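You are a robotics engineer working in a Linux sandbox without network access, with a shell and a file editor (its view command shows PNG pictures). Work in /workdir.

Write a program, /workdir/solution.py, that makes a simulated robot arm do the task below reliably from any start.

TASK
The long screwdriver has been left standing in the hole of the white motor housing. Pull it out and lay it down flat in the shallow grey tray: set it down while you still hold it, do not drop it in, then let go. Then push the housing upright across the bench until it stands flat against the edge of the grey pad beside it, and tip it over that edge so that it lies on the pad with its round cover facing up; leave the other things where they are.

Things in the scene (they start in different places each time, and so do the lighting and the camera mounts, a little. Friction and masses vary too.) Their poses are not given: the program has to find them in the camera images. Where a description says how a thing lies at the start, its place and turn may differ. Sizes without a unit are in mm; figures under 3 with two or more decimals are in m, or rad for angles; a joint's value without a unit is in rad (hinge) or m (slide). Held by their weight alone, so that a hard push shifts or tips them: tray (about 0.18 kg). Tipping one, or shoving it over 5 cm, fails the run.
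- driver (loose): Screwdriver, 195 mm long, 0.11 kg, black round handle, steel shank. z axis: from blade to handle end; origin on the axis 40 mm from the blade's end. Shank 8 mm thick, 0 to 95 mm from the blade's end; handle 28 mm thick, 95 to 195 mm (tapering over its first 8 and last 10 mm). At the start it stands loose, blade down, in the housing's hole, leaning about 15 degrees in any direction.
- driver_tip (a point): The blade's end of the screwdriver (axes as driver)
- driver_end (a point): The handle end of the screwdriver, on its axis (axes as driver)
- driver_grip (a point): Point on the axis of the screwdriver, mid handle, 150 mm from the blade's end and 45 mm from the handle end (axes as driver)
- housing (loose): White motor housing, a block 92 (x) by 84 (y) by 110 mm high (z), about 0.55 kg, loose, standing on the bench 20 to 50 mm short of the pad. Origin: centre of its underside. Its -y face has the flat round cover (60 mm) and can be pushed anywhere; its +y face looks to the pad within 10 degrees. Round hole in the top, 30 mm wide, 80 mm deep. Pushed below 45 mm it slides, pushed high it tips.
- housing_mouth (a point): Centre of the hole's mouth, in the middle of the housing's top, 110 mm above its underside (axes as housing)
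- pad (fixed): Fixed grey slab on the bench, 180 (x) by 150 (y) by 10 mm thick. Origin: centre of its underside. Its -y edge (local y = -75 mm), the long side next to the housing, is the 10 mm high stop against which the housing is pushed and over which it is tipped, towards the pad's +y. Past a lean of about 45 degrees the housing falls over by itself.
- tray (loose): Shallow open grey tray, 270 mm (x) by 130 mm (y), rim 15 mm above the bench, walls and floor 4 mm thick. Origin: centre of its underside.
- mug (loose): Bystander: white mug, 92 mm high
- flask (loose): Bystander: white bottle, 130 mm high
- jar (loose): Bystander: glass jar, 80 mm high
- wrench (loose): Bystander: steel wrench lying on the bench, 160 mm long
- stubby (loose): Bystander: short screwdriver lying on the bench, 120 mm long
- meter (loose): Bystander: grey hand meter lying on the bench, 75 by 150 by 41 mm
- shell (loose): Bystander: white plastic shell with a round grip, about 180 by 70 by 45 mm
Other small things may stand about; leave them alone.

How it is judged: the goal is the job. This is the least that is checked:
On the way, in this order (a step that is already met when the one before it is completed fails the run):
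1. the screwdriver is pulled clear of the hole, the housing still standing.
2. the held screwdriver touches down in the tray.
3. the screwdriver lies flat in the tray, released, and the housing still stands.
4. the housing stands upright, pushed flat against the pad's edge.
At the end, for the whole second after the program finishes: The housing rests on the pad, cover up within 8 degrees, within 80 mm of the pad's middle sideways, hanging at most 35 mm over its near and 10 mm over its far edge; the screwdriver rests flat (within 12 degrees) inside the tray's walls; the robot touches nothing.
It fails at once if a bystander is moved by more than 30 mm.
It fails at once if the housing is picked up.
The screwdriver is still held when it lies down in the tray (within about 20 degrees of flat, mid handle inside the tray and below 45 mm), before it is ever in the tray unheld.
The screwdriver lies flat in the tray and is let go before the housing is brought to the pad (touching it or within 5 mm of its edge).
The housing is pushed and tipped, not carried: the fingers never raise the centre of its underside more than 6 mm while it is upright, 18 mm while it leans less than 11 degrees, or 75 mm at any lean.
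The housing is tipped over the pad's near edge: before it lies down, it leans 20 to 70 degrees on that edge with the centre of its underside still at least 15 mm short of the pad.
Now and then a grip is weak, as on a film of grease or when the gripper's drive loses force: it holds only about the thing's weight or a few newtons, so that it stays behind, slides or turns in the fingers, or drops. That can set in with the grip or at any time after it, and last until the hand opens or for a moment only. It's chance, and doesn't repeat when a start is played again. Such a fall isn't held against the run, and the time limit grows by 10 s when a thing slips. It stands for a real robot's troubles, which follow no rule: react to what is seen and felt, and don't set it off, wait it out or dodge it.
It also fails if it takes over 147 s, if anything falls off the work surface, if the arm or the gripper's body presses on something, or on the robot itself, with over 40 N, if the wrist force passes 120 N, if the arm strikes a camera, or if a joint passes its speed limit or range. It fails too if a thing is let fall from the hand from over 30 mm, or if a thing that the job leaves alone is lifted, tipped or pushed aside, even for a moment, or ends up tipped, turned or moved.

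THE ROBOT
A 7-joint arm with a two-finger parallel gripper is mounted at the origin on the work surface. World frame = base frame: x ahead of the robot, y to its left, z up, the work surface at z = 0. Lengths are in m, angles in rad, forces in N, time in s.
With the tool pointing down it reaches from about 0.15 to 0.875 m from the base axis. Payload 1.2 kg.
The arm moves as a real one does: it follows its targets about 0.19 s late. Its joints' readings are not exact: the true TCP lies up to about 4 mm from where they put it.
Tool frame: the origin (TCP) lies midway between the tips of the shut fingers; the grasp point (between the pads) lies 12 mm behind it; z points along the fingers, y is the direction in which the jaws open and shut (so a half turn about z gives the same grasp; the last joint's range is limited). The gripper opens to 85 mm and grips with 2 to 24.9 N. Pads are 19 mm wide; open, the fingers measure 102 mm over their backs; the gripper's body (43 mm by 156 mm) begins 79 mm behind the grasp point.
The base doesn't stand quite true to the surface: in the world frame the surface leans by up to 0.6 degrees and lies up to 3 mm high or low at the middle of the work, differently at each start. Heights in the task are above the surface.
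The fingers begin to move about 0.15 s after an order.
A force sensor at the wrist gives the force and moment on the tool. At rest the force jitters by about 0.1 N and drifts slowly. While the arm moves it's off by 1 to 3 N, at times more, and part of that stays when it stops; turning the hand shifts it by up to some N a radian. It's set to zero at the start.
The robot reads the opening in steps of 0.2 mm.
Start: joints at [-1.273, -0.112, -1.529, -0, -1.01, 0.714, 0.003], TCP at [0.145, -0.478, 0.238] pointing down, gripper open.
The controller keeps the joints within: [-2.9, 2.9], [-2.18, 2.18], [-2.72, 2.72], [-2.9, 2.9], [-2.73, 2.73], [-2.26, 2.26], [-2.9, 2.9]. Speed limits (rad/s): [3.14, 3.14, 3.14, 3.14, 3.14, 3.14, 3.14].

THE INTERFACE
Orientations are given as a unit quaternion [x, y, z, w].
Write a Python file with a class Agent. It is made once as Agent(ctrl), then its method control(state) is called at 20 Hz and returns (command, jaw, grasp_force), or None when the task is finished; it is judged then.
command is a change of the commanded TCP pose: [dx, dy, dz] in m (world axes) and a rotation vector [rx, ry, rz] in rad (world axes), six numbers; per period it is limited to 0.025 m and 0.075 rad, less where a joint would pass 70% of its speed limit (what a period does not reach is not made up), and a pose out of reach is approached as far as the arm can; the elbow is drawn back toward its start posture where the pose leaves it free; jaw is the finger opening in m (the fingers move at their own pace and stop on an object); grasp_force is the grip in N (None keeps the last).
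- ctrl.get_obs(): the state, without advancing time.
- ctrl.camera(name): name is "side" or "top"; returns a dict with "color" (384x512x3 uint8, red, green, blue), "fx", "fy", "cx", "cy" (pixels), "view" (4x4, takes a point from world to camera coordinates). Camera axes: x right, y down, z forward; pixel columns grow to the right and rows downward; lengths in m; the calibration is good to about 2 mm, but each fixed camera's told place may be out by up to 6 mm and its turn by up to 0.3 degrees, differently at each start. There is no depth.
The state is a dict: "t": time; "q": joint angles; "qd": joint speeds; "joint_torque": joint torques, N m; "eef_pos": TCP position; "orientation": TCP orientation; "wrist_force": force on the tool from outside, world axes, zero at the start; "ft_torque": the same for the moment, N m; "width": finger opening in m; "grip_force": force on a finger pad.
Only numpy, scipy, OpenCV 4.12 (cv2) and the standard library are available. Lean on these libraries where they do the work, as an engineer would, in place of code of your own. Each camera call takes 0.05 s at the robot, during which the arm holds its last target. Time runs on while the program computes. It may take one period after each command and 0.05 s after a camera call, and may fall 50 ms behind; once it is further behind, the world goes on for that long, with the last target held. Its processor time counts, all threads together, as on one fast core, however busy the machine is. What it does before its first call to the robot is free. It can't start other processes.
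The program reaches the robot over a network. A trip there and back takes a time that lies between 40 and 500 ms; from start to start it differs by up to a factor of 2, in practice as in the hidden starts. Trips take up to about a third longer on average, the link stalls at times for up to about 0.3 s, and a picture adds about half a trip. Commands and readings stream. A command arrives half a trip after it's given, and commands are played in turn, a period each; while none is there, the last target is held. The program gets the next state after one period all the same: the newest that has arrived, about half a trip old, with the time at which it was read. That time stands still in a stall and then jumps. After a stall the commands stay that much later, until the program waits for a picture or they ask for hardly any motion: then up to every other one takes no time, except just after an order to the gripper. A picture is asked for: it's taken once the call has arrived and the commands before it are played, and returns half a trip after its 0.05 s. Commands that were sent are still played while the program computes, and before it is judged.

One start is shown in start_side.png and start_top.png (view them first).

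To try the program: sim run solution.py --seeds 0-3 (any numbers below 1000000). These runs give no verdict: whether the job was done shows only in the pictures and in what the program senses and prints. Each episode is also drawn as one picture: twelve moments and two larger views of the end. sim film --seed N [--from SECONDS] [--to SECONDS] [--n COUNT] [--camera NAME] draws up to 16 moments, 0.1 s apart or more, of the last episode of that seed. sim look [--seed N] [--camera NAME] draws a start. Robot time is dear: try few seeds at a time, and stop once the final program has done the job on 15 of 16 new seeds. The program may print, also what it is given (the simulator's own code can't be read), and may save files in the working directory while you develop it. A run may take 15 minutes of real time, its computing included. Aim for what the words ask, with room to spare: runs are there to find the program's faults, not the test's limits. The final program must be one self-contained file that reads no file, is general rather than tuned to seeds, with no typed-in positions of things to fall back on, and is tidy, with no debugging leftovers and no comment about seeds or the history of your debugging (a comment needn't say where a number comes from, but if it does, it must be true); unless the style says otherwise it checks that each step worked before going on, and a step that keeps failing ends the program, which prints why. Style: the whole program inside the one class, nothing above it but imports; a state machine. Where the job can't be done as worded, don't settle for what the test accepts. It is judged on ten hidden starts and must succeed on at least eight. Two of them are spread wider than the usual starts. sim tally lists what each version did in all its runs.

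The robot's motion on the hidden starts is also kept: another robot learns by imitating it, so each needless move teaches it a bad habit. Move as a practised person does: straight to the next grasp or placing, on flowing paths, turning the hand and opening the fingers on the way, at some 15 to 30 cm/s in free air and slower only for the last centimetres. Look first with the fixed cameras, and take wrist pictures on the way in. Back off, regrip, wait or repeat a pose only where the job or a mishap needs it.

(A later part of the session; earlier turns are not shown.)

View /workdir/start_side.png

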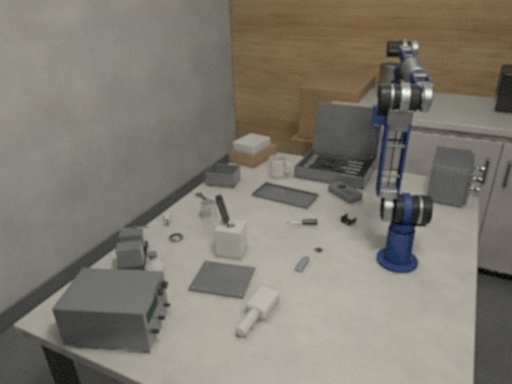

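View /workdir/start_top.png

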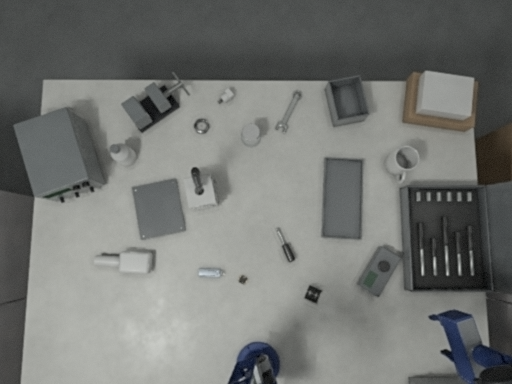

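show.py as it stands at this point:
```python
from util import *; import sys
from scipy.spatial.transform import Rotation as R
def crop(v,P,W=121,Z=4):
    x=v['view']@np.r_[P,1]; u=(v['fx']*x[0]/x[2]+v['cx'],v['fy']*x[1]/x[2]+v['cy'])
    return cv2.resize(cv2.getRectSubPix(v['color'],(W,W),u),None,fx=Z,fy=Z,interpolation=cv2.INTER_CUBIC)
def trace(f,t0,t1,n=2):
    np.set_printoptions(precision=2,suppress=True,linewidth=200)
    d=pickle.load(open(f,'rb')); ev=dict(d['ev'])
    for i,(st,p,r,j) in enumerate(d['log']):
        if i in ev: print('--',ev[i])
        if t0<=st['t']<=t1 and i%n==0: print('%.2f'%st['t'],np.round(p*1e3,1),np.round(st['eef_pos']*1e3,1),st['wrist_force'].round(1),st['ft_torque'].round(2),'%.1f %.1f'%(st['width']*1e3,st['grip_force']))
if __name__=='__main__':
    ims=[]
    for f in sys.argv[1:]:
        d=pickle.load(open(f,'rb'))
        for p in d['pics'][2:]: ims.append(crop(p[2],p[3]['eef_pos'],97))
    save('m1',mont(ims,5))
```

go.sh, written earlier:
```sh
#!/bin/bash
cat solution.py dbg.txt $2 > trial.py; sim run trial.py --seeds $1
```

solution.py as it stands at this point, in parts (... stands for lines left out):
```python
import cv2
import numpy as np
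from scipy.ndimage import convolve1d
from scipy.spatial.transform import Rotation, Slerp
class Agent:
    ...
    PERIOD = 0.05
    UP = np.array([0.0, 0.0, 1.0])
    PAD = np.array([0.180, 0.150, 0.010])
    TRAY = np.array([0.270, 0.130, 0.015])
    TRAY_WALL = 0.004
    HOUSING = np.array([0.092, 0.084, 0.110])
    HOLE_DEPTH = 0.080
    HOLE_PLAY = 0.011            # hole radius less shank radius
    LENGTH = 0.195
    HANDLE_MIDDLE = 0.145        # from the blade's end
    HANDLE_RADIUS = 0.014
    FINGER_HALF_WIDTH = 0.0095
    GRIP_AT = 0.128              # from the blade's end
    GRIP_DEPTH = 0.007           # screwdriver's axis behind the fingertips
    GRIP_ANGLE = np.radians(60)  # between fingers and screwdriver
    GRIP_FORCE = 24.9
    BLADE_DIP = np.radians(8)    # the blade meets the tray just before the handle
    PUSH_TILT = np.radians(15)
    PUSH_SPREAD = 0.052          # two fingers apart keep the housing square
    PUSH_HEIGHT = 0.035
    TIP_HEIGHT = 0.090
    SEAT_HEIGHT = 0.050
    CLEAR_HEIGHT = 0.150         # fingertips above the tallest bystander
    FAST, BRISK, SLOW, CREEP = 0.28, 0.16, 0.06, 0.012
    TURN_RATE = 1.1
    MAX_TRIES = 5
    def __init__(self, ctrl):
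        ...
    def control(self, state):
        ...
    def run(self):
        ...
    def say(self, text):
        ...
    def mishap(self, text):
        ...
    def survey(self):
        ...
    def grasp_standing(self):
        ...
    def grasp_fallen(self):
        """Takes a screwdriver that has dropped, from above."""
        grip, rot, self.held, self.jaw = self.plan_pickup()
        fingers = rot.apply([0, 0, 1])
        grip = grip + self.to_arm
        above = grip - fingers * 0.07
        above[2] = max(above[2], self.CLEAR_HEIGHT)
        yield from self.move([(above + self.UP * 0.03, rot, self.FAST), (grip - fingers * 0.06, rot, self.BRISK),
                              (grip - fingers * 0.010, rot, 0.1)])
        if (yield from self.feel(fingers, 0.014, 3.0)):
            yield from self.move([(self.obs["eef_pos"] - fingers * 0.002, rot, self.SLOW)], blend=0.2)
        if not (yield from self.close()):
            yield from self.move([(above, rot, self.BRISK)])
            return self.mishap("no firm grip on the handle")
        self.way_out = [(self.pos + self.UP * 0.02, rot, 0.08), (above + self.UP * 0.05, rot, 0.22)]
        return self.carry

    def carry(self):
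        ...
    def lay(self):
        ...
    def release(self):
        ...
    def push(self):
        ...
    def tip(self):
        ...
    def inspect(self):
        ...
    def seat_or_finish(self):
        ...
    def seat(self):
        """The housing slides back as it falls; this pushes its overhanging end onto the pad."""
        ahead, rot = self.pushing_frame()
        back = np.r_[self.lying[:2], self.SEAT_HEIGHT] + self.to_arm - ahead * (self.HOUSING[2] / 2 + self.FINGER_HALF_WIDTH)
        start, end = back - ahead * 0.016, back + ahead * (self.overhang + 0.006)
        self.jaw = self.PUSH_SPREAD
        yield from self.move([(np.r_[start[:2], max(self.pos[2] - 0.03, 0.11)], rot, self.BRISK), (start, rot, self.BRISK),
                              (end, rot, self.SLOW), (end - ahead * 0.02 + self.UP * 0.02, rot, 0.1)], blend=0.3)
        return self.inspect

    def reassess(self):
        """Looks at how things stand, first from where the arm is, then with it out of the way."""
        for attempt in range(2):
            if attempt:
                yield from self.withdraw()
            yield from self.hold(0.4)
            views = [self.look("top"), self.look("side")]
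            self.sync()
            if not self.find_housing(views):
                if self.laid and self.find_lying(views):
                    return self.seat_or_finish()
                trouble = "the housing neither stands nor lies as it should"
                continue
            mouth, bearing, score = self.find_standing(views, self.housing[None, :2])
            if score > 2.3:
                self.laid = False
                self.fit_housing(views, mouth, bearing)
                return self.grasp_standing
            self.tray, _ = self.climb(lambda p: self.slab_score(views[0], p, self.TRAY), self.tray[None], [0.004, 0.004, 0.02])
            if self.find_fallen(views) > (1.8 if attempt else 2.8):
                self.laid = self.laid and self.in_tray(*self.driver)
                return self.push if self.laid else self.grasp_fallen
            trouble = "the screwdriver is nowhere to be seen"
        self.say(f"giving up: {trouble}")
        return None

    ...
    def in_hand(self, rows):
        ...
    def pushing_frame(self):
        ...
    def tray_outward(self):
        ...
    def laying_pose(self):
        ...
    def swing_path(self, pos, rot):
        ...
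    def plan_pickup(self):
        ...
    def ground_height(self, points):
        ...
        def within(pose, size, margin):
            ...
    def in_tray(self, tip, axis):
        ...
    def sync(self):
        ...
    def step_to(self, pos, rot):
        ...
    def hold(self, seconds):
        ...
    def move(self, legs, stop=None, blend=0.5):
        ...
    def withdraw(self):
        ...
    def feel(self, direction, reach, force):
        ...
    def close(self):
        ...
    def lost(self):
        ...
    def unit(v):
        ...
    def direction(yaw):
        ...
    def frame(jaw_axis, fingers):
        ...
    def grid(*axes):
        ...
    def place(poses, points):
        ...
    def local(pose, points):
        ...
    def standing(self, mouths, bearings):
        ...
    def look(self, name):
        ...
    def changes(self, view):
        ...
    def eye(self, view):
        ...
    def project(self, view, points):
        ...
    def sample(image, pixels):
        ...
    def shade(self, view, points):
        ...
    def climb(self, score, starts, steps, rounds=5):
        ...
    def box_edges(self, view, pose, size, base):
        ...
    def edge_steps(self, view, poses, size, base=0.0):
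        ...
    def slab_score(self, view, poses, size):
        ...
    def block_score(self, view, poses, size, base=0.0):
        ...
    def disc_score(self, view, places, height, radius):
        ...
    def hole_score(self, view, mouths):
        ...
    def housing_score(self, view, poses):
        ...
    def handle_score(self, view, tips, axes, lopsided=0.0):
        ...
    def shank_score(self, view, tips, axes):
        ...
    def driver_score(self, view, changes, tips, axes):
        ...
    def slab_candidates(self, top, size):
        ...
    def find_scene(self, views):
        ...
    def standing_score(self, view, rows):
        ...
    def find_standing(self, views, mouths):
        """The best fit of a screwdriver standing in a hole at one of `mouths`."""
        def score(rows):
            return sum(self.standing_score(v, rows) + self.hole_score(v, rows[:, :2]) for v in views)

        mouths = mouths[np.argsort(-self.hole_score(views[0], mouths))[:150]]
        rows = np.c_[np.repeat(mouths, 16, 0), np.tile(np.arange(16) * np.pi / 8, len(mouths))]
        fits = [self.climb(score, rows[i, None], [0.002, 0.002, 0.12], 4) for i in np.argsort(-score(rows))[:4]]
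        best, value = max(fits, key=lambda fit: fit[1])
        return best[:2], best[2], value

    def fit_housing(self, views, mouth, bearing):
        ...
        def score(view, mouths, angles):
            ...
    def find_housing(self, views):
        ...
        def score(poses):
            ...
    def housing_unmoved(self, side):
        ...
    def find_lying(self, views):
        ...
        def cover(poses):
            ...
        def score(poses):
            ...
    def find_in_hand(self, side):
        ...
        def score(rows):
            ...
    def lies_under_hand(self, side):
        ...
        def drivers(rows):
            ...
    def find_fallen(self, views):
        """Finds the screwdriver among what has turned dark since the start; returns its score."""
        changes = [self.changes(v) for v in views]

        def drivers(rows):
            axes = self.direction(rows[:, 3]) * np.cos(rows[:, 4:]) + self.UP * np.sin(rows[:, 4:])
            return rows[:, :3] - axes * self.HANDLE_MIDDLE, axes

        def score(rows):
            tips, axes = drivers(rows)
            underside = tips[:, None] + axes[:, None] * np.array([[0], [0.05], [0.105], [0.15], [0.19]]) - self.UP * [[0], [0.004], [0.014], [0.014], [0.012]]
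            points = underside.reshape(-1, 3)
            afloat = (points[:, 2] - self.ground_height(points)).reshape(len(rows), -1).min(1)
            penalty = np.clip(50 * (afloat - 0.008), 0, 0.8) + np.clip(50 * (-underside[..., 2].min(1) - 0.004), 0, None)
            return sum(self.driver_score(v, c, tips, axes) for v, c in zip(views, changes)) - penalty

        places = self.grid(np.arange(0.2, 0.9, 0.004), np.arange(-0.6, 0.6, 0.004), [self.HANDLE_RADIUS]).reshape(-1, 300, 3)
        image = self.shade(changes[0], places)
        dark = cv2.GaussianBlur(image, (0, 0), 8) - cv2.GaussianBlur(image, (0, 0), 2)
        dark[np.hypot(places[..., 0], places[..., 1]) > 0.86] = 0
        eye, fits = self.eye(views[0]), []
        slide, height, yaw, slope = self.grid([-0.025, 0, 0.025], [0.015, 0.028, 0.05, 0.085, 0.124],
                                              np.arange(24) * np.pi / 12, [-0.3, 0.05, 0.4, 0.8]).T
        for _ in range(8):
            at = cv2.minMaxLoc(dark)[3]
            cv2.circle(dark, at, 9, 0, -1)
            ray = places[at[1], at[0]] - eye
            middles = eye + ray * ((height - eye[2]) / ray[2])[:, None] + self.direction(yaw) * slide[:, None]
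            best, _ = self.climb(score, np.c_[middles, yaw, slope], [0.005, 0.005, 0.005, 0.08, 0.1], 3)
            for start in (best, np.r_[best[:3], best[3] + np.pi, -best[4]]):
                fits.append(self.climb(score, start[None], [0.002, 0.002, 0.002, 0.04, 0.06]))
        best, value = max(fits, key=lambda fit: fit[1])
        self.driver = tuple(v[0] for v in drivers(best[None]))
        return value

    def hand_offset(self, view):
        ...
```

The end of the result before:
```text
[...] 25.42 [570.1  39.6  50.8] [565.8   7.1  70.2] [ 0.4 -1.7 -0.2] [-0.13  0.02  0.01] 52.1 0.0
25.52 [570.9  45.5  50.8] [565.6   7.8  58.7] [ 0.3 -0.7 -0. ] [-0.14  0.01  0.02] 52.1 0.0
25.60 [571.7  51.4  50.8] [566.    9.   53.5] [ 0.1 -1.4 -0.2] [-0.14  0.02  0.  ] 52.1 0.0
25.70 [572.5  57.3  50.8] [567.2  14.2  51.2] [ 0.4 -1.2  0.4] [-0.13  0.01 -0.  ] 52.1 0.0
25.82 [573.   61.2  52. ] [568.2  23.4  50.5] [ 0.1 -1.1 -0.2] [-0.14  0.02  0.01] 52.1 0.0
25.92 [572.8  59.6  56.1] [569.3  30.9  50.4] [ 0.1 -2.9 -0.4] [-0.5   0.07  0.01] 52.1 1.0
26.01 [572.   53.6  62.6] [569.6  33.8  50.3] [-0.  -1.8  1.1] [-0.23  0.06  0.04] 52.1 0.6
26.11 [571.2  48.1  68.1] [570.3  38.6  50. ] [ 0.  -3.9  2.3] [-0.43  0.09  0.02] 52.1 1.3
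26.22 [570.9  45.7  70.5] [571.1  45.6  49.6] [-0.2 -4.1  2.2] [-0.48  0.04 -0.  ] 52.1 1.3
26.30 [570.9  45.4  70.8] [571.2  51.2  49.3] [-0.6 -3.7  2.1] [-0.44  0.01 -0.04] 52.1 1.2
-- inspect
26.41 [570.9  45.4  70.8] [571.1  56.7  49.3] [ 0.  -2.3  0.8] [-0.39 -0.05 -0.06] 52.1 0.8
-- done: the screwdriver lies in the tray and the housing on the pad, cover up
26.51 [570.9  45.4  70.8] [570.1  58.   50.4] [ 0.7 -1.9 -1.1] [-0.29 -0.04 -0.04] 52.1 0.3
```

```bash
cd /workdir; python3 - <<'E'
s=open('solution.py').read()
def rep(a,b,n=1):
    global s
    assert s.count(a)==n,(a,s.count(a)); s=s.replace(a,b)
def between(a,b,new):
    global s
    i=s.index(a); j=s.index(b,i); s=s[:i]+new+s[j:]
rep("self.overhang + 0.006","self.overhang + 0.012")
rep("self.feel(fingers, 0.014, 3.0)","self.feel(fingers, 0.024, 3.0)")
rep("self.find_fallen(views) > (1.8 if attempt else 2.8)","self.find_fallen(views) > (0.5 if attempt else 1.2)")
rep("returns its score.","returns the poorer view's score.")
between("            underside = tips","            return sum(self.driver_score(v",'''            underside = (tips[:, None] + axes[:, None] * stations[:, None] - self.UP * radii[:, None]).reshape(-1, 3)
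            above = (underside[:, 2] - self.ground_height(underside)).reshape(len(rows), -1)
            afloat, sunk = above.min(1) - 0.008, -np.minimum(above[:, 3], tips[:, 2]) - 0.003
            penalty = np.clip(50 * afloat, 0, 0.8) + np.clip(50 * sunk, 0, None)
''')
rep('''        changes = [self.changes(v) for v in views]
''','''        changes = [self.changes(v) for v in views]
        stations = np.array([0, 0.05, 0.105, self.HANDLE_MIDDLE, 0.185])
        radii = np.where(stations > 0.1, self.HANDLE_RADIUS, 0.003)
''')
rep('''        best, value = max(fits, key=lambda fit: fit[1])
        self.driver = tuple(v[0] for v in drivers(best[None]))
        return value
''','''        tips, axes = drivers(max(fits, key=lambda fit: fit[1])[0][None])
        self.driver = tips[0], axes[0]
        return min(self.driver_score(v, c, tips, axes)[0] for v, c in zip(views, changes))
''')
open('solution.py','w').write(s)
d=open('dbg.txt').read()
d=d.replace("def find_fallen(s,*a): return s._spy(_Base.find_fallen,['value','best'],*a)","def find_fallen(s,*a):\n        r=s._spy(_Base.find_fallen,['tips','axes'],*a); print('    fallen %.2f'%r); return r")
d=d.replace("        s._log.append(","        if o is not None and hasattr(s,'fault'): o=s.fault(o)\n        s._log.append(")
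open('dbg.txt','w').write(d)
E
cat > fault.sh <<'E'
#!/bin/bash
# seeds state t0 t1 jaw force [extra]
cat > f.txt <<X
    $7
    def fault(s,o):
        i=[k for k,t in s._ev if t=='$2']
        if i and $3<=(len(s._log)-i[0])*.05<$4 and s.jaw==0: return (o[0],$5,$6)
        return o
X
./go.sh $1 f.txt | grep -v "find_standing\|printed\|hand_offset\|find_lying\|drawn"
E
chmod +x fault.sh; ./fault.sh 9 carry 0 1.0 .033 20; ./fault.sh 10 carry 0.1 .45 .031 20; ./fault.sh 11,12 carry 1.9 2.3 .045 20; ./fault.sh 13 carry 1.2 30 0 2 GRIP_AT=.165
```

```text
seed 9: ran (39.59 s, 0.26 s of it while the program computed)
  peaks (forces smoothed over 0.04 s; joint_speed as a share of its limit): {'wrist_N': 14.41, 'joint_speed': 0.38}
     10.11 s  the screwdriver slipped out of the fingers
        find_housing {'value': 4.676, 'pose': [0.527, 0.172, 0.191]}
        find_in_hand {'value': 1.923, 'as_gripped': 1.915, 'seen': [0.131, 1.025, -0.002], 'offset': [0.01, 0.007, -0.004]}
        rest 13.5 rel -3.3 grip 24.8
        lies_under_hand {'value': 1.147, 'best': [-0.047, 0.001, -0.061, 0.064]}
        housing_unmoved {'value': 2.275}
        push miss 5.0
        lying True overhang 31
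        lying True overhang -2
     38.04 s  done: the screwdriver lies in the tray and the housing on the pad, cover up
    logs/r18409_18428.pkl to_arm [-7.5 -5.3 -0.5] qmax [1.3 0.4 2.2 0.8 1.2 0.8 1.7]
1 run
seed 10: ran (30.4 s, 0.17 s of it while the program computed)
  peaks (forces smoothed over 0.04 s; joint_speed as a share of its limit): {'wrist_N': 14.31, 'joint_speed': 0.47}
        find_in_hand {'value': 1.325, 'as_gripped': 0.872, 'seen': [0.148, 1.032, -0.003], 'offset': [-0.001, 0.002, -0.004]}
     11.98 s  it slid 20 mm and turned 1 degrees in the fingers
        rest 14.1 rel -3.0 grip 24.9
        lies_under_hand {'value': 1.258, 'best': [-0.047, 0.023, -0.073, -0.034]}
        housing_unmoved {'value': 1.945}
        push miss 1.3
        lying True overhang 35
        lying True overhang -2
     28.85 s  done: the screwdriver lies in the tray and the housing on the pad, cover up
    logs/r18475_19576.pkl to_arm [-0.9 -1.   0. ] qmax [1.3 0.4 2.  1.  1.2 1.1 1.5]
1 run
seed 11: ran (47.31 s, 1.61 s of it while the program computed)
  peaks (forces smoothed over 0.04 s; joint_speed as a share of its limit): {'wrist_N': 26.77, 'joint_speed': 0.54}
     10.88 s  the screwdriver slipped out of the fingers
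        find_housing {'value': 3.923, 'pose': [0.505, 0.012, 0.177]}
        find_fallen {'tips': [[0.588, -0.162, 0.046]], 'axes': [[-0.828, 0.53, -0.185]]}
        fallen 1.18
        find_housing {'value': 4.305, 'pose': [0.505, 0.014, 0.126]}
        find_fallen {'tips': [[0.588, -0.163, 0.046]], 'axes': [[-0.824, 0.536, -0.185]]}
        fallen 1.11
        find_in_hand {'value': 1.694, 'as_gripped': 0.877, 'seen': [0.139, 1.232, 0.008], 'offset': [-0.007, -0.005, 0.002]}
     28.13 s  it slid 11 mm and turned 19 degrees in the fingers
        rest 18.8 rel -4.9 grip 24.9
        lies_under_hand {'value': 1.067, 'best': [-0.065, 0.016, -0.012, -0.009]}
        housing_unmoved {'value': 1.992}
        push miss 1.8
        lying True overhang 33
        lying True overhang -5
     45.74 s  done: the screwdriver lies in the tray and the housing on the pad, cover up
    logs/r18587_20409.pkl to_arm [ 4.8 -1.1 -2.8] qmax [1.3 0.8 2.1 1.  1.2 1.1 1.5]
seed 12: ran (46.21 s, 0.93 s of it while the program computed)
  peaks (forces smoothed over 0.04 s; joint_speed as a share of its limit): {'wrist_N': 18.15, 'joint_speed': 0.44}
     11.36 s  the screwdriver slipped out of the fingers
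        find_housing {'value': 5.384, 'pose': [0.609, 0.098, -0.116]}
        find_fallen {'tips': [[0.657, -0.068, 0.016]], 'axes': [[-0.95, 0.31, 0.038]]}
        fallen 2.10
        find_in_hand {'value': 1.975, 'as_gripped': 1.842, 'seen': [0.137, 1.66, -0.004], 'offset': [-0.001, -0.001, -0.0]}
        rest 12.4 rel -3.6 grip 25.2
        lies_under_hand {'value': 1.758, 'best': [-0.047, 0.002, -0.014, -0.017]}
        housing_unmoved {'value': 2.674}
        push miss 2.4
        lying False overhang 47
     39.96 s  the housing is not seen lying on the pad
        find_housing {'value': 1.773, 'pose': [0.669, 0.158, 0.175]}
        lying False overhang 36
        find_housing {'value': 1.727, 'pose': [0.669, 0.158, 0.175]}
        lying False overhang 36
     44.58 s  giving up: the housing neither stands nor lies as it should
    logs/r18570_20412.pkl to_arm [ 1.  -5.6 -0.9] qmax [1.3 0.4 1.8 1.  1.2 0.9 1.7]
2 run
seed 13: ran (34.39 s, 0.17 s of it while the program computed)
  peaks (forces smoothed over 0.04 s; joint_speed as a share of its limit): {'wrist_N': 16.95, 'joint_speed': 0.5}
        find_in_hand {'value': 1.333, 'as_gripped': 0.072, 'seen': [0.156, -0.119, -0.001], 'offset': [0.007, 0.005, -0.003]}
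     12.29 s  it slid -9 mm and turned 67 degrees in the fingers
        rest 10.4 rel -5.7 grip 7.3
        lies_under_hand {'value': 1.574, 'best': [-0.073, -0.002, -0.082, -0.025]}
        housing_unmoved {'value': 2.1}
        push miss 0.7
        lying True overhang 32
        lying True overhang -5
     32.86 s  done: the screwdriver lies in the tray and the housing on the pad, cover up
    logs/r18667_22771.pkl to_arm [-5.4 -3.5 -4. ] qmax [1.3 0.3 2.  0.7 1.2 0.9 1.9]
1 run
```

View /workdir/pics/film_46_12.png

```bash
cd /workdir; ls pics | grep "film_4"; python3 show.py logs/r18570_20412.pkl logs/r18587_20409.pkl;  python3 -c "
from show import *
trace('logs/r18570_20412.pkl',31,37);trace('logs/r18587_20409.pkl',20,25)"
```

View /workdir/pics/m1.png

```text
The path /workdir/pics/film_46_12.png does not exist. Please provide a valid path.
```

```text
film_40_2.png
film_40_6.png
film_40_7.png
film_40_8.png
film_41_9.png
film_42_10.png
film_44_11.png
film_44_12.png
film_45_13.png
-- grasp_standing
-- carry
-- reassess
-- grasp_fallen
-- carry
-- lay
-- release
-- push
31.01 [604.   34.4  34.1] [603.5  11.2  98.3] [-0.5  1.1 -0.7] [-0.15  0.03 -0.02] 52.1 0.0
31.12 [604.5  39.4  34.1] [603.   16.2  77.2] [0.  0.7 0.1] [-0.17  0.01 -0.02] 52.1 0.0
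31.22 [604.9  44.4  34.1] [602.6  19.9  61.7] [-0.1  1.   0.1] [-0.14  0.02 -0.01] 52.1 0.0
31.31 [605.4  49.4  34.1] [602.5  22.2  51.7] [-0.   0.9  0.4] [-0.13  0.01 -0.01] 52.1 0.0
31.41 [605.9  54.3  34.1] [602.8  22.7  44.1] [-0.8  0.4  0.5] [-0.16  0.01 -0.02] 52.1 0.0
31.51 [606.4  58.7  34.1] [603.   22.8  39. ] [-0.4  0.4 -0.1] [-0.14  0.02 -0.03] 52.1 0.0
31.61 [606.6  61.5  34.1] [603.6  23.2  36.1] [-0.6 -0.5  0.8] [-0.21 -0.01 -0.02] 52.1 0.0
31.72 [606.7  62.6  34.1] [603.8  29.2  34.9] [-0.2 -0.  -0. ] [-0.16 -0.    0.01] 52.1 0.0
31.82 [606.7  62.7  34.1] [604.4  34.9  34.5] [0.1 0.1 0.2] [-0.15  0.01 -0.03] 52.1 0.0
31.91 [606.9  63.9  34.1] [604.7  40.1  34.3] [-0.2  0.3  0.8] [-0.14  0.02 -0.02] 52.1 0.0
32.02 [607.   65.1  34.1] [605.3  45.5  34.1] [-0.6 -1.6  0.1] [-0.4  -0.01 -0.06] 52.1 0.6
32.12 [607.1  66.3  34.1] [605.6  50.3  34. ] [-0.3 -0.6  1.6] [-0.32  0.   -0.04] 52.1 0.7
32.22 [607.2  67.5  34.1] [605.8  54.9  33.8] [-0.6 -1.   1.6] [-0.3   0.01 -0.04] 52.1 0.7
32.32 [607.3  68.7  34.1] [605.8  58.8  33.6] [-0.6 -1.1  1.4] [-0.3  -0.   -0.05] 52.1 0.6
32.42 [607.5  69.9  34.1] [605.8  61.1  33.3] [-0.3 -0.7  1.3] [-0.3   0.   -0.01] 52.1 0.6
32.50 [607.6  71.   34.1] [605.8  62.   33.2] [-0.3 -1.   1.3] [-0.33 -0.01 -0.03] 52.1 0.7
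32.58 [607.7  72.2  34.1] [605.8  62.6  33.1] [-0.3 -0.8  1.1] [-0.3  -0.02 -0.03] 52.1 0.7
32.58 [607.8  73.4  34.1] [605.8  62.6  33.1] [-0.3 -0.8  1.1] [-0.3  -0.02 -0.03] 52.1 0.7
32.81 [607.9  74.6  34.1] [605.8  65.2  32.9] [-0.4 -1.2  1.5] [-0.32 -0.   -0.03] 52.1 0.7
32.91 [608.   75.8  34.1] [605.9  66.5  33. ] [-0.9 -0.7  0.5] [-0.33  0.01 -0.04] 52.1 0.6
33.02 [608.2  77.   34.1] [605.8  66.9  33. ] [-1.3 -2.8  0.4] [-0.69  0.08 -0.03] 52.1 1.6
33.11 [608.3  78.2  34.1] [605.8  67.   33. ] [-1.2 -3.6  0.4] [-0.82  0.12 -0.05] 52.1 1.9
33.21 [608.4  79.4  34.1] [605.5  67.2  33.1] [-1.3 -4.9  0.4] [-1.02  0.16 -0.09] 52.1 2.5
-- tip
33.32 [608.1  77.9  34. ] [605.5  67.3  33.1] [-2.  -5.8  0.6] [-1.26  0.24 -0.06] 52.1 3.2
33.41 [606.8  71.3  33.6] [605.5  67.4  33.1] [-2.4 -6.9  1.3] [-1.4   0.29 -0.06] 52.1 3.7
33.52 [605.3  62.9  34. ] [605.4  67.5  33.1] [-2.9 -8.2  1.8] [-1.6   0.35 -0.06] 52.1 4.3
33.59 [604.7  58.4  39.4] [605.4  67.5  33.1] [-3.4 -8.7  1.8] [-1.72  0.4  -0.07] 52.1 4.7
33.70 [604.6  57.3  50.8] [605.4  67.6  33.1] [ -3.5 -10.    2.4] [-1.89  0.45 -0.04] 52.1 5.3
33.81 [604.6  57.3  64.7] [605.3  67.7  33.1] [ -4.  -10.9   2.8] [-2.08  0.49 -0.04] 52.1 5.9
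33.91 [604.6  57.7  77.9] [605.3  67.7  33.1] [ -4.5 -12.2   3.4] [-2.25  0.56 -0.  ] 52.1 6.4
34.01 [604.9  60.8  86.6] [605.3  67.7  33.1] [ -4.2 -12.9   3.4] [-2.38  0.6   0.01] 52.1 6.9
34.12 [605.5  66.7  90.6] [605.3  67.7  33.1] [ -4.4 -12.6   3.6] [-2.38  0.61  0.01] 52.1 6.8
34.22 [606.1  73.   94.7] [605.5  67.4  33.2] [-3.1 -6.9  0.5] [-1.46  0.46 -0.02] 52.1 3.8
34.31 [606.7  79.1  99.8] [606.   66.9  33.6] [-1.2 -1.  -1.1] [-0.57  0.2  -0.02] 52.1 1.0
34.42 [607.4  85.5 104.5] [608.2  64.7  36.3] [ 0.1  0.3 -0.4] [-0.17 -0.08 -0.03] 52.1 0.0
34.52 [608.   92.2 108.8] [602.8  62.4  42.1] [-0.7  0.7 -0.2] [-0.15  0.04 -0.02] 52.1 0.0
34.62 [608.7  99.2 112.6] [602.9  60.7  53.9] [-0.2  0.3  0.2] [-0.14  0.02 -0.03] 52.1 0.0
34.72 [609.4 106.4 116. ] [605.1  59.6  68.2] [-0.1 -0.1  0.3] [-0.16  0.   -0.01] 52.1 0.0
34.82 [610.2 113.9 118.8] [605.7  60.   79.6] [-0.   0.1  0.6] [-0.17  0.   -0.02] 52.1 0.0
34.92 [610.9 121.5 121.1] [605.9  63.2  86.7] [-0.5  0.5  0.3] [-0.16  0.02 -0.03] 52.1 0.0
35.02 [611.7 129.2 122.9] [605.7  67.8  91. ] [-0.8 -1.  -1.2] [-0.57  0.04 -0.09] 52.1 0.9
35.11 [612.5 137.1 124.1] [605.8  72.   94.8] [-0.7 -3.  -0.5] [-0.64  0.09 -0.09] 52.1 1.3
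35.22 [613.2 145.  124.8] [606.5  79.  100.8] [-0.9 -2.2  0.1] [-0.59  0.07 -0.07] 52.1 1.3
35.32 [614.  152.9 124.9] [607.3  86.1 105.9] [-1.  -2.6  0.9] [-0.55  0.04 -0.09] 52.1 1.3
35.40 [614.8 160.9 124.5] [608.   92.3 109.8] [-0.7 -2.1  1.4] [-0.49  0.   -0.1 ] 52.1 1.3
35.52 [615.6 168.5 123.6] [609.  101.4 114.3] [-0.6 -1.1  2.1] [-0.44  0.02 -0.08] 52.1 1.3
35.61 [615.8 171.4 123. ] [609.8 108.7 117.3] [-0.  -1.2  1.8] [-0.33 -0.01 -0.06] 52.1 1.0
35.72 [615.1 163.9 124.1] [610.6 117.6 120.3] [-0.4 -0.4  0.9] [-0.25 -0.03 -0.03] 52.1 0.4
35.82 [613.7 149.3 126.5] [611.  125.8 122.8] [-0.1 -0.1  0.1] [-0.2  -0.02 -0.03] 52.1 0.1
35.92 [612.1 133.5 129. ] [611.2 133.5 124.4] [-0.2  0.3 -0.2] [-0.16 -0.02 -0.03] 52.1 0.1
36.01 [610.6 118.1 131.4] [611.3 140.4 125. ] [-0.8  0.5  0.1] [-0.13  0.02 -0.02] 52.1 0.0
36.12 [609.4 106.2 133.3] [612.3 148.5 125. ] [ 0.   0.1 -0.3] [-0.16  0.01 -0.02] 52.1 0.0
36.21 [608.9 101.5 134.1] [613.3 155.4 124.6] [0.3 0.7 0.6] [-0.15  0.01 -0.02] 52.1 0.0
36.32 [608.9 101.1 134.1] [614.4 163.5 123.9] [ 0.3  1.1 -0.2] [-0.13 -0.01 -0.03] 52.1 0.0
-- inspect
36.41 [608.9 101.1 134.1] [614.5 169.4 123.2] [-0.2  0.7 -0. ] [-0.15  0.   -0.02] 52.1 0.0
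36.50 [608.9 101.1 134.2] [613.6 173.2 123.7] [-0.9  3.4  0.4] [0.07 0.06 0.  ] 52.1 0.0
-- reassess
-- giving up: the housing neither stands nor lies as it should
-- grasp_standing
-- carry
-- reassess
-- grasp_fallen
20.02 [479.  -97.5  51.6] [ 467.4 -100.1  162.9] [ 0.3 -0.1  0.3] [-0.03  0.06 -0.01] 56.1 0.0
20.14 [481.6 -96.8  42.2] [470.7 -99.1 144.7] [0.5 0.2 0.2] [-0.01  0.11  0.  ] 56.1 0.0
20.23 [483.8 -96.2  34.1] [471.8 -99.2 129.8] [0.5 0.1 0.9] [-0.02  0.11  0.  ] 56.1 0.0
20.34 [485.3 -95.7  28.6] [472.3 -99.4 112.2] [-0.1 -0.   0.4] [-0.02  0.13  0.01] 56.1 0.0
20.44 [486.  -95.5  26.2] [472.9 -99.5  96.6] [ 0.1 -0.3  0.1] [ 0.    0.12 -0.01] 56.1 0.0
20.54 [486.1 -95.5  25.6] [473.8 -99.7  82.3] [-0.1  0.5 -0.2] [-0.02  0.14  0.  ] 56.1 0.0
20.63 [486.3 -95.5  25. ] [ 475.1 -100.    70.8] [ 0.5 -0.8 -0.3] [-0.02  0.13  0.01] 56.1 0.0
20.74 [486.6 -95.4  23.9] [ 477.3 -100.5   58.9] [ 0.3  0.1 -0.4] [-0.02  0.13 -0.01] 56.1 0.0
20.84 [486.9 -95.3  22.7] [479.9 -99.1  49. ] [-0.2 -0.2  0.4] [-0.02  0.14  0.01] 56.1 0.0
20.94 [487.3 -95.2  21.6] [482.3 -97.6  40.2] [-0.5  0.   0.1] [-0.02  0.12  0.01] 56.1 0.0
21.04 [487.6 -95.1  20.4] [484.  -96.5  33.3] [ 0.  -0.1  0.2] [-0.01  0.14  0.02] 56.1 0.0
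21.13 [487.9 -95.   19.3] [485.2 -95.9  29.2] [-0.1 -0.   0.2] [-0.05  0.14 -0.  ] 56.1 0.0
21.23 [488.2 -94.9  18.1] [485.9 -95.6  27.1] [-0.   0.2  0.5] [-0.02  0.13 -0.  ] 56.1 0.0
21.34 [488.5 -94.8  17. ] [486.5 -95.5  26.1] [-0.  -0.   0.4] [-0.03  0.14  0.01] 56.1 0.0
21.43 [488.9 -94.7  15.8] [486.7 -95.4  25.2] [0.3 0.1 0.4] [-0.01  0.12 -0.  ] 56.1 0.0
21.54 [489.2 -94.6  14.7] [487.  -95.3  23.8] [0.3 0.1 0. ] [-0.03  0.13  0.01] 56.1 0.0
21.63 [489.5 -94.5  13.5] [487.2 -95.3  22.7] [0.3 0.1 0. ] [-0.03  0.14  0.  ] 56.1 0.0
21.73 [489.8 -94.5  12.4] [487.5 -95.2  21.5] [-0.3 -0.3  0.1] [-0.03  0.11  0.01] 56.1 0.0
21.83 [490.1 -94.4  11.2] [487.8 -95.1  20.3] [-0.1 -0.1  0.3] [-0.02  0.11 -0.  ] 56.1 0.0
21.93 [490.5 -94.3  10.1] [488.1 -95.   19.1] [0.1 0.2 0.2] [-0.03  0.11 -0.02] 56.1 0.0
22.04 [490.8 -94.2   8.9] [488.4 -95.   17.9] [-0.  -0.1  0.4] [-0.04  0.13 -0.01] 56.1 0.0
22.13 [491.1 -94.1   7.7] [488.7 -94.9  16.8] [-0.2 -0.1  0.4] [-0.04  0.12  0.  ] 56.1 0.0
22.22 [491.4 -94.    6.6] [489.  -94.8  15.8] [ 0.1 -0.2  0.3] [-0.01  0.13  0.  ] 56.1 0.0
22.34 [491.7 -93.9   5.4] [489.4 -94.7  14.4] [0.1 0.  0.2] [-0.02  0.13  0.  ] 56.1 0.0
22.44 [492.  -93.8   4.3] [489.7 -94.6  13.2] [ 0.4 -0.1  0.1] [-0.03  0.14  0.  ] 56.1 0.0
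22.53 [492.4 -93.7   3.1] [490.  -94.5  12.2] [ 0.2 -0.1 -0. ] [-0.01  0.13  0.  ] 56.1 0.0
22.62 [492.5 -93.7   2.6] [490.3 -94.4  11.1] [ 0.3 -0.   0.1] [-0.02  0.12 -0.  ] 56.1 0.0
22.74 [492.5 -93.7   2.6] [490.6 -94.3   9.8] [-0.2 -0.2  0.1] [-0.02  0.14 -0.  ] 56.1 0.0
22.82 [492.5 -93.7   2.6] [490.9 -94.2   8.8] [ 0.3 -0.1  0.1] [-0.01  0.11 -0.01] 56.1 0.0
22.93 [492.5 -93.7   2.6] [491.  -94.2   8.1] [-1.8 -0.2  5.9] [-0.06  0.38 -0.03] 56.1 2.7
23.02 [492.2 -93.8   3.8] [491.1 -94.2   7.9] [-4.5 -0.2 11.1] [-0.03  0.62 -0.03] 56.1 4.9
23.14 [491.1 -94.2   7.7] [491.1 -94.2   7.7] [-6.8 -0.5 17.8] [ 0.    0.89 -0.04] 56.1 7.5
23.24 [490.6 -94.4   9.8] [491.2 -94.3   7.6] [-8.9 -0.5 22.3] [ 0.04  1.15 -0.05] 56.1 9.5
23.32 [490.5 -94.4   9.9] [491.2 -94.3   7.6] [-9.7 -0.4 23.8] [ 0.04  1.27 -0.04] 56.1 10.2
23.43 [490.5 -94.4   9.9] [491.2 -94.3   7.5] [-10.5  -0.3  24.8] [ 0.06  1.34 -0.04] 56.1 10.6
23.52 [490.5 -94.4   9.9] [491.2 -94.3   7.5] [-10.5  -0.2  24.5] [ 0.06  1.39 -0.04] 56.1 10.6
23.64 [490.5 -94.4   9.9] [491.2 -94.3   7.5] [-10.7  -0.3  24.8] [ 0.07  1.41 -0.04] 56.1 10.6
23.74 [490.5 -94.4   9.9] [491.2 -94.3   7.6] [-9.7  0.1 22.6] [ 0.03  1.37 -0.08] 56.1 10.1
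23.83 [490.5 -94.4   9.9] [491.2 -94.3   7.9] [-5.9 -0.3 10.9] [-0.09  0.98 -0.08] 56.1 5.3
23.94 [490.5 -94.4   9.9] [491.1 -94.2   8.2] [-2.6 -0.4  3.6] [-0.14  0.5  -0.04] 56.1 1.7
24.04 [490.5 -94.4   9.9] [491.  -94.2   8.4] [-1.2 -1.1  1.3] [-0.2   0.32 -0.02] 55.5 0.7
24.14 [490.5 -94.4   9.9] [491.  -93.7   8.4] [ 0.4 -0.1 -0. ] [-0.03  0.14 -0.01] 46.0 0.0
24.23 [490.5 -94.4   9.9] [490.7 -93.5   8.7] [ 0.3 -0.2 -0.1] [-0.01  0.14  0.02] 34.4 0.0
-- carry
24.32 [490.5 -94.4  10.2] [490.5 -93.9   9. ] [-0.2 -0.1 -0.5] [-0.07  0.17 -0.  ] 27.7 24.2
24.43 [490.5 -94.4  11.8] [490.2 -93.7   9.1] [ 0.1  0.1 -0.5] [-0.02  0.18  0.  ] 27.7 24.2
24.54 [490.5 -94.4  15.8] [490.5 -93.8   9.5] [ 0.3  0.3 -0.4] [-0.03  0.13 -0.01] 27.3 23.4
24.64 [490.3 -94.5  23.6] [490.4 -93.8   9.6] [ 0.1 -0.1 -0.7] [-0.03  0.14 -0.01] 27.3 23.3
24.74 [489.4 -94.7  36. ] [490.3 -93.9   9.7] [-0.1  0.  -0.6] [-0.    0.15 -0.  ] 27.3 23.3
24.83 [487.7 -95.2  53.1] [490.2 -94.    9.7] [-0.1 -0.1 -0.7] [-0.01  0.16  0.  ] 27.3 23.3
24.93 [485.3 -95.8  73.7] [490.1 -94.1   9.7] [ 0.1 -0.3 -0.5] [-0.01  0.16  0.  ] 27.3 23.3
-- lay
-- release
-- push
-- tip
-- inspect
-- seat
-- inspect
-- done: the screwdriver lies in the tray and the housing on the pad, cover up
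```

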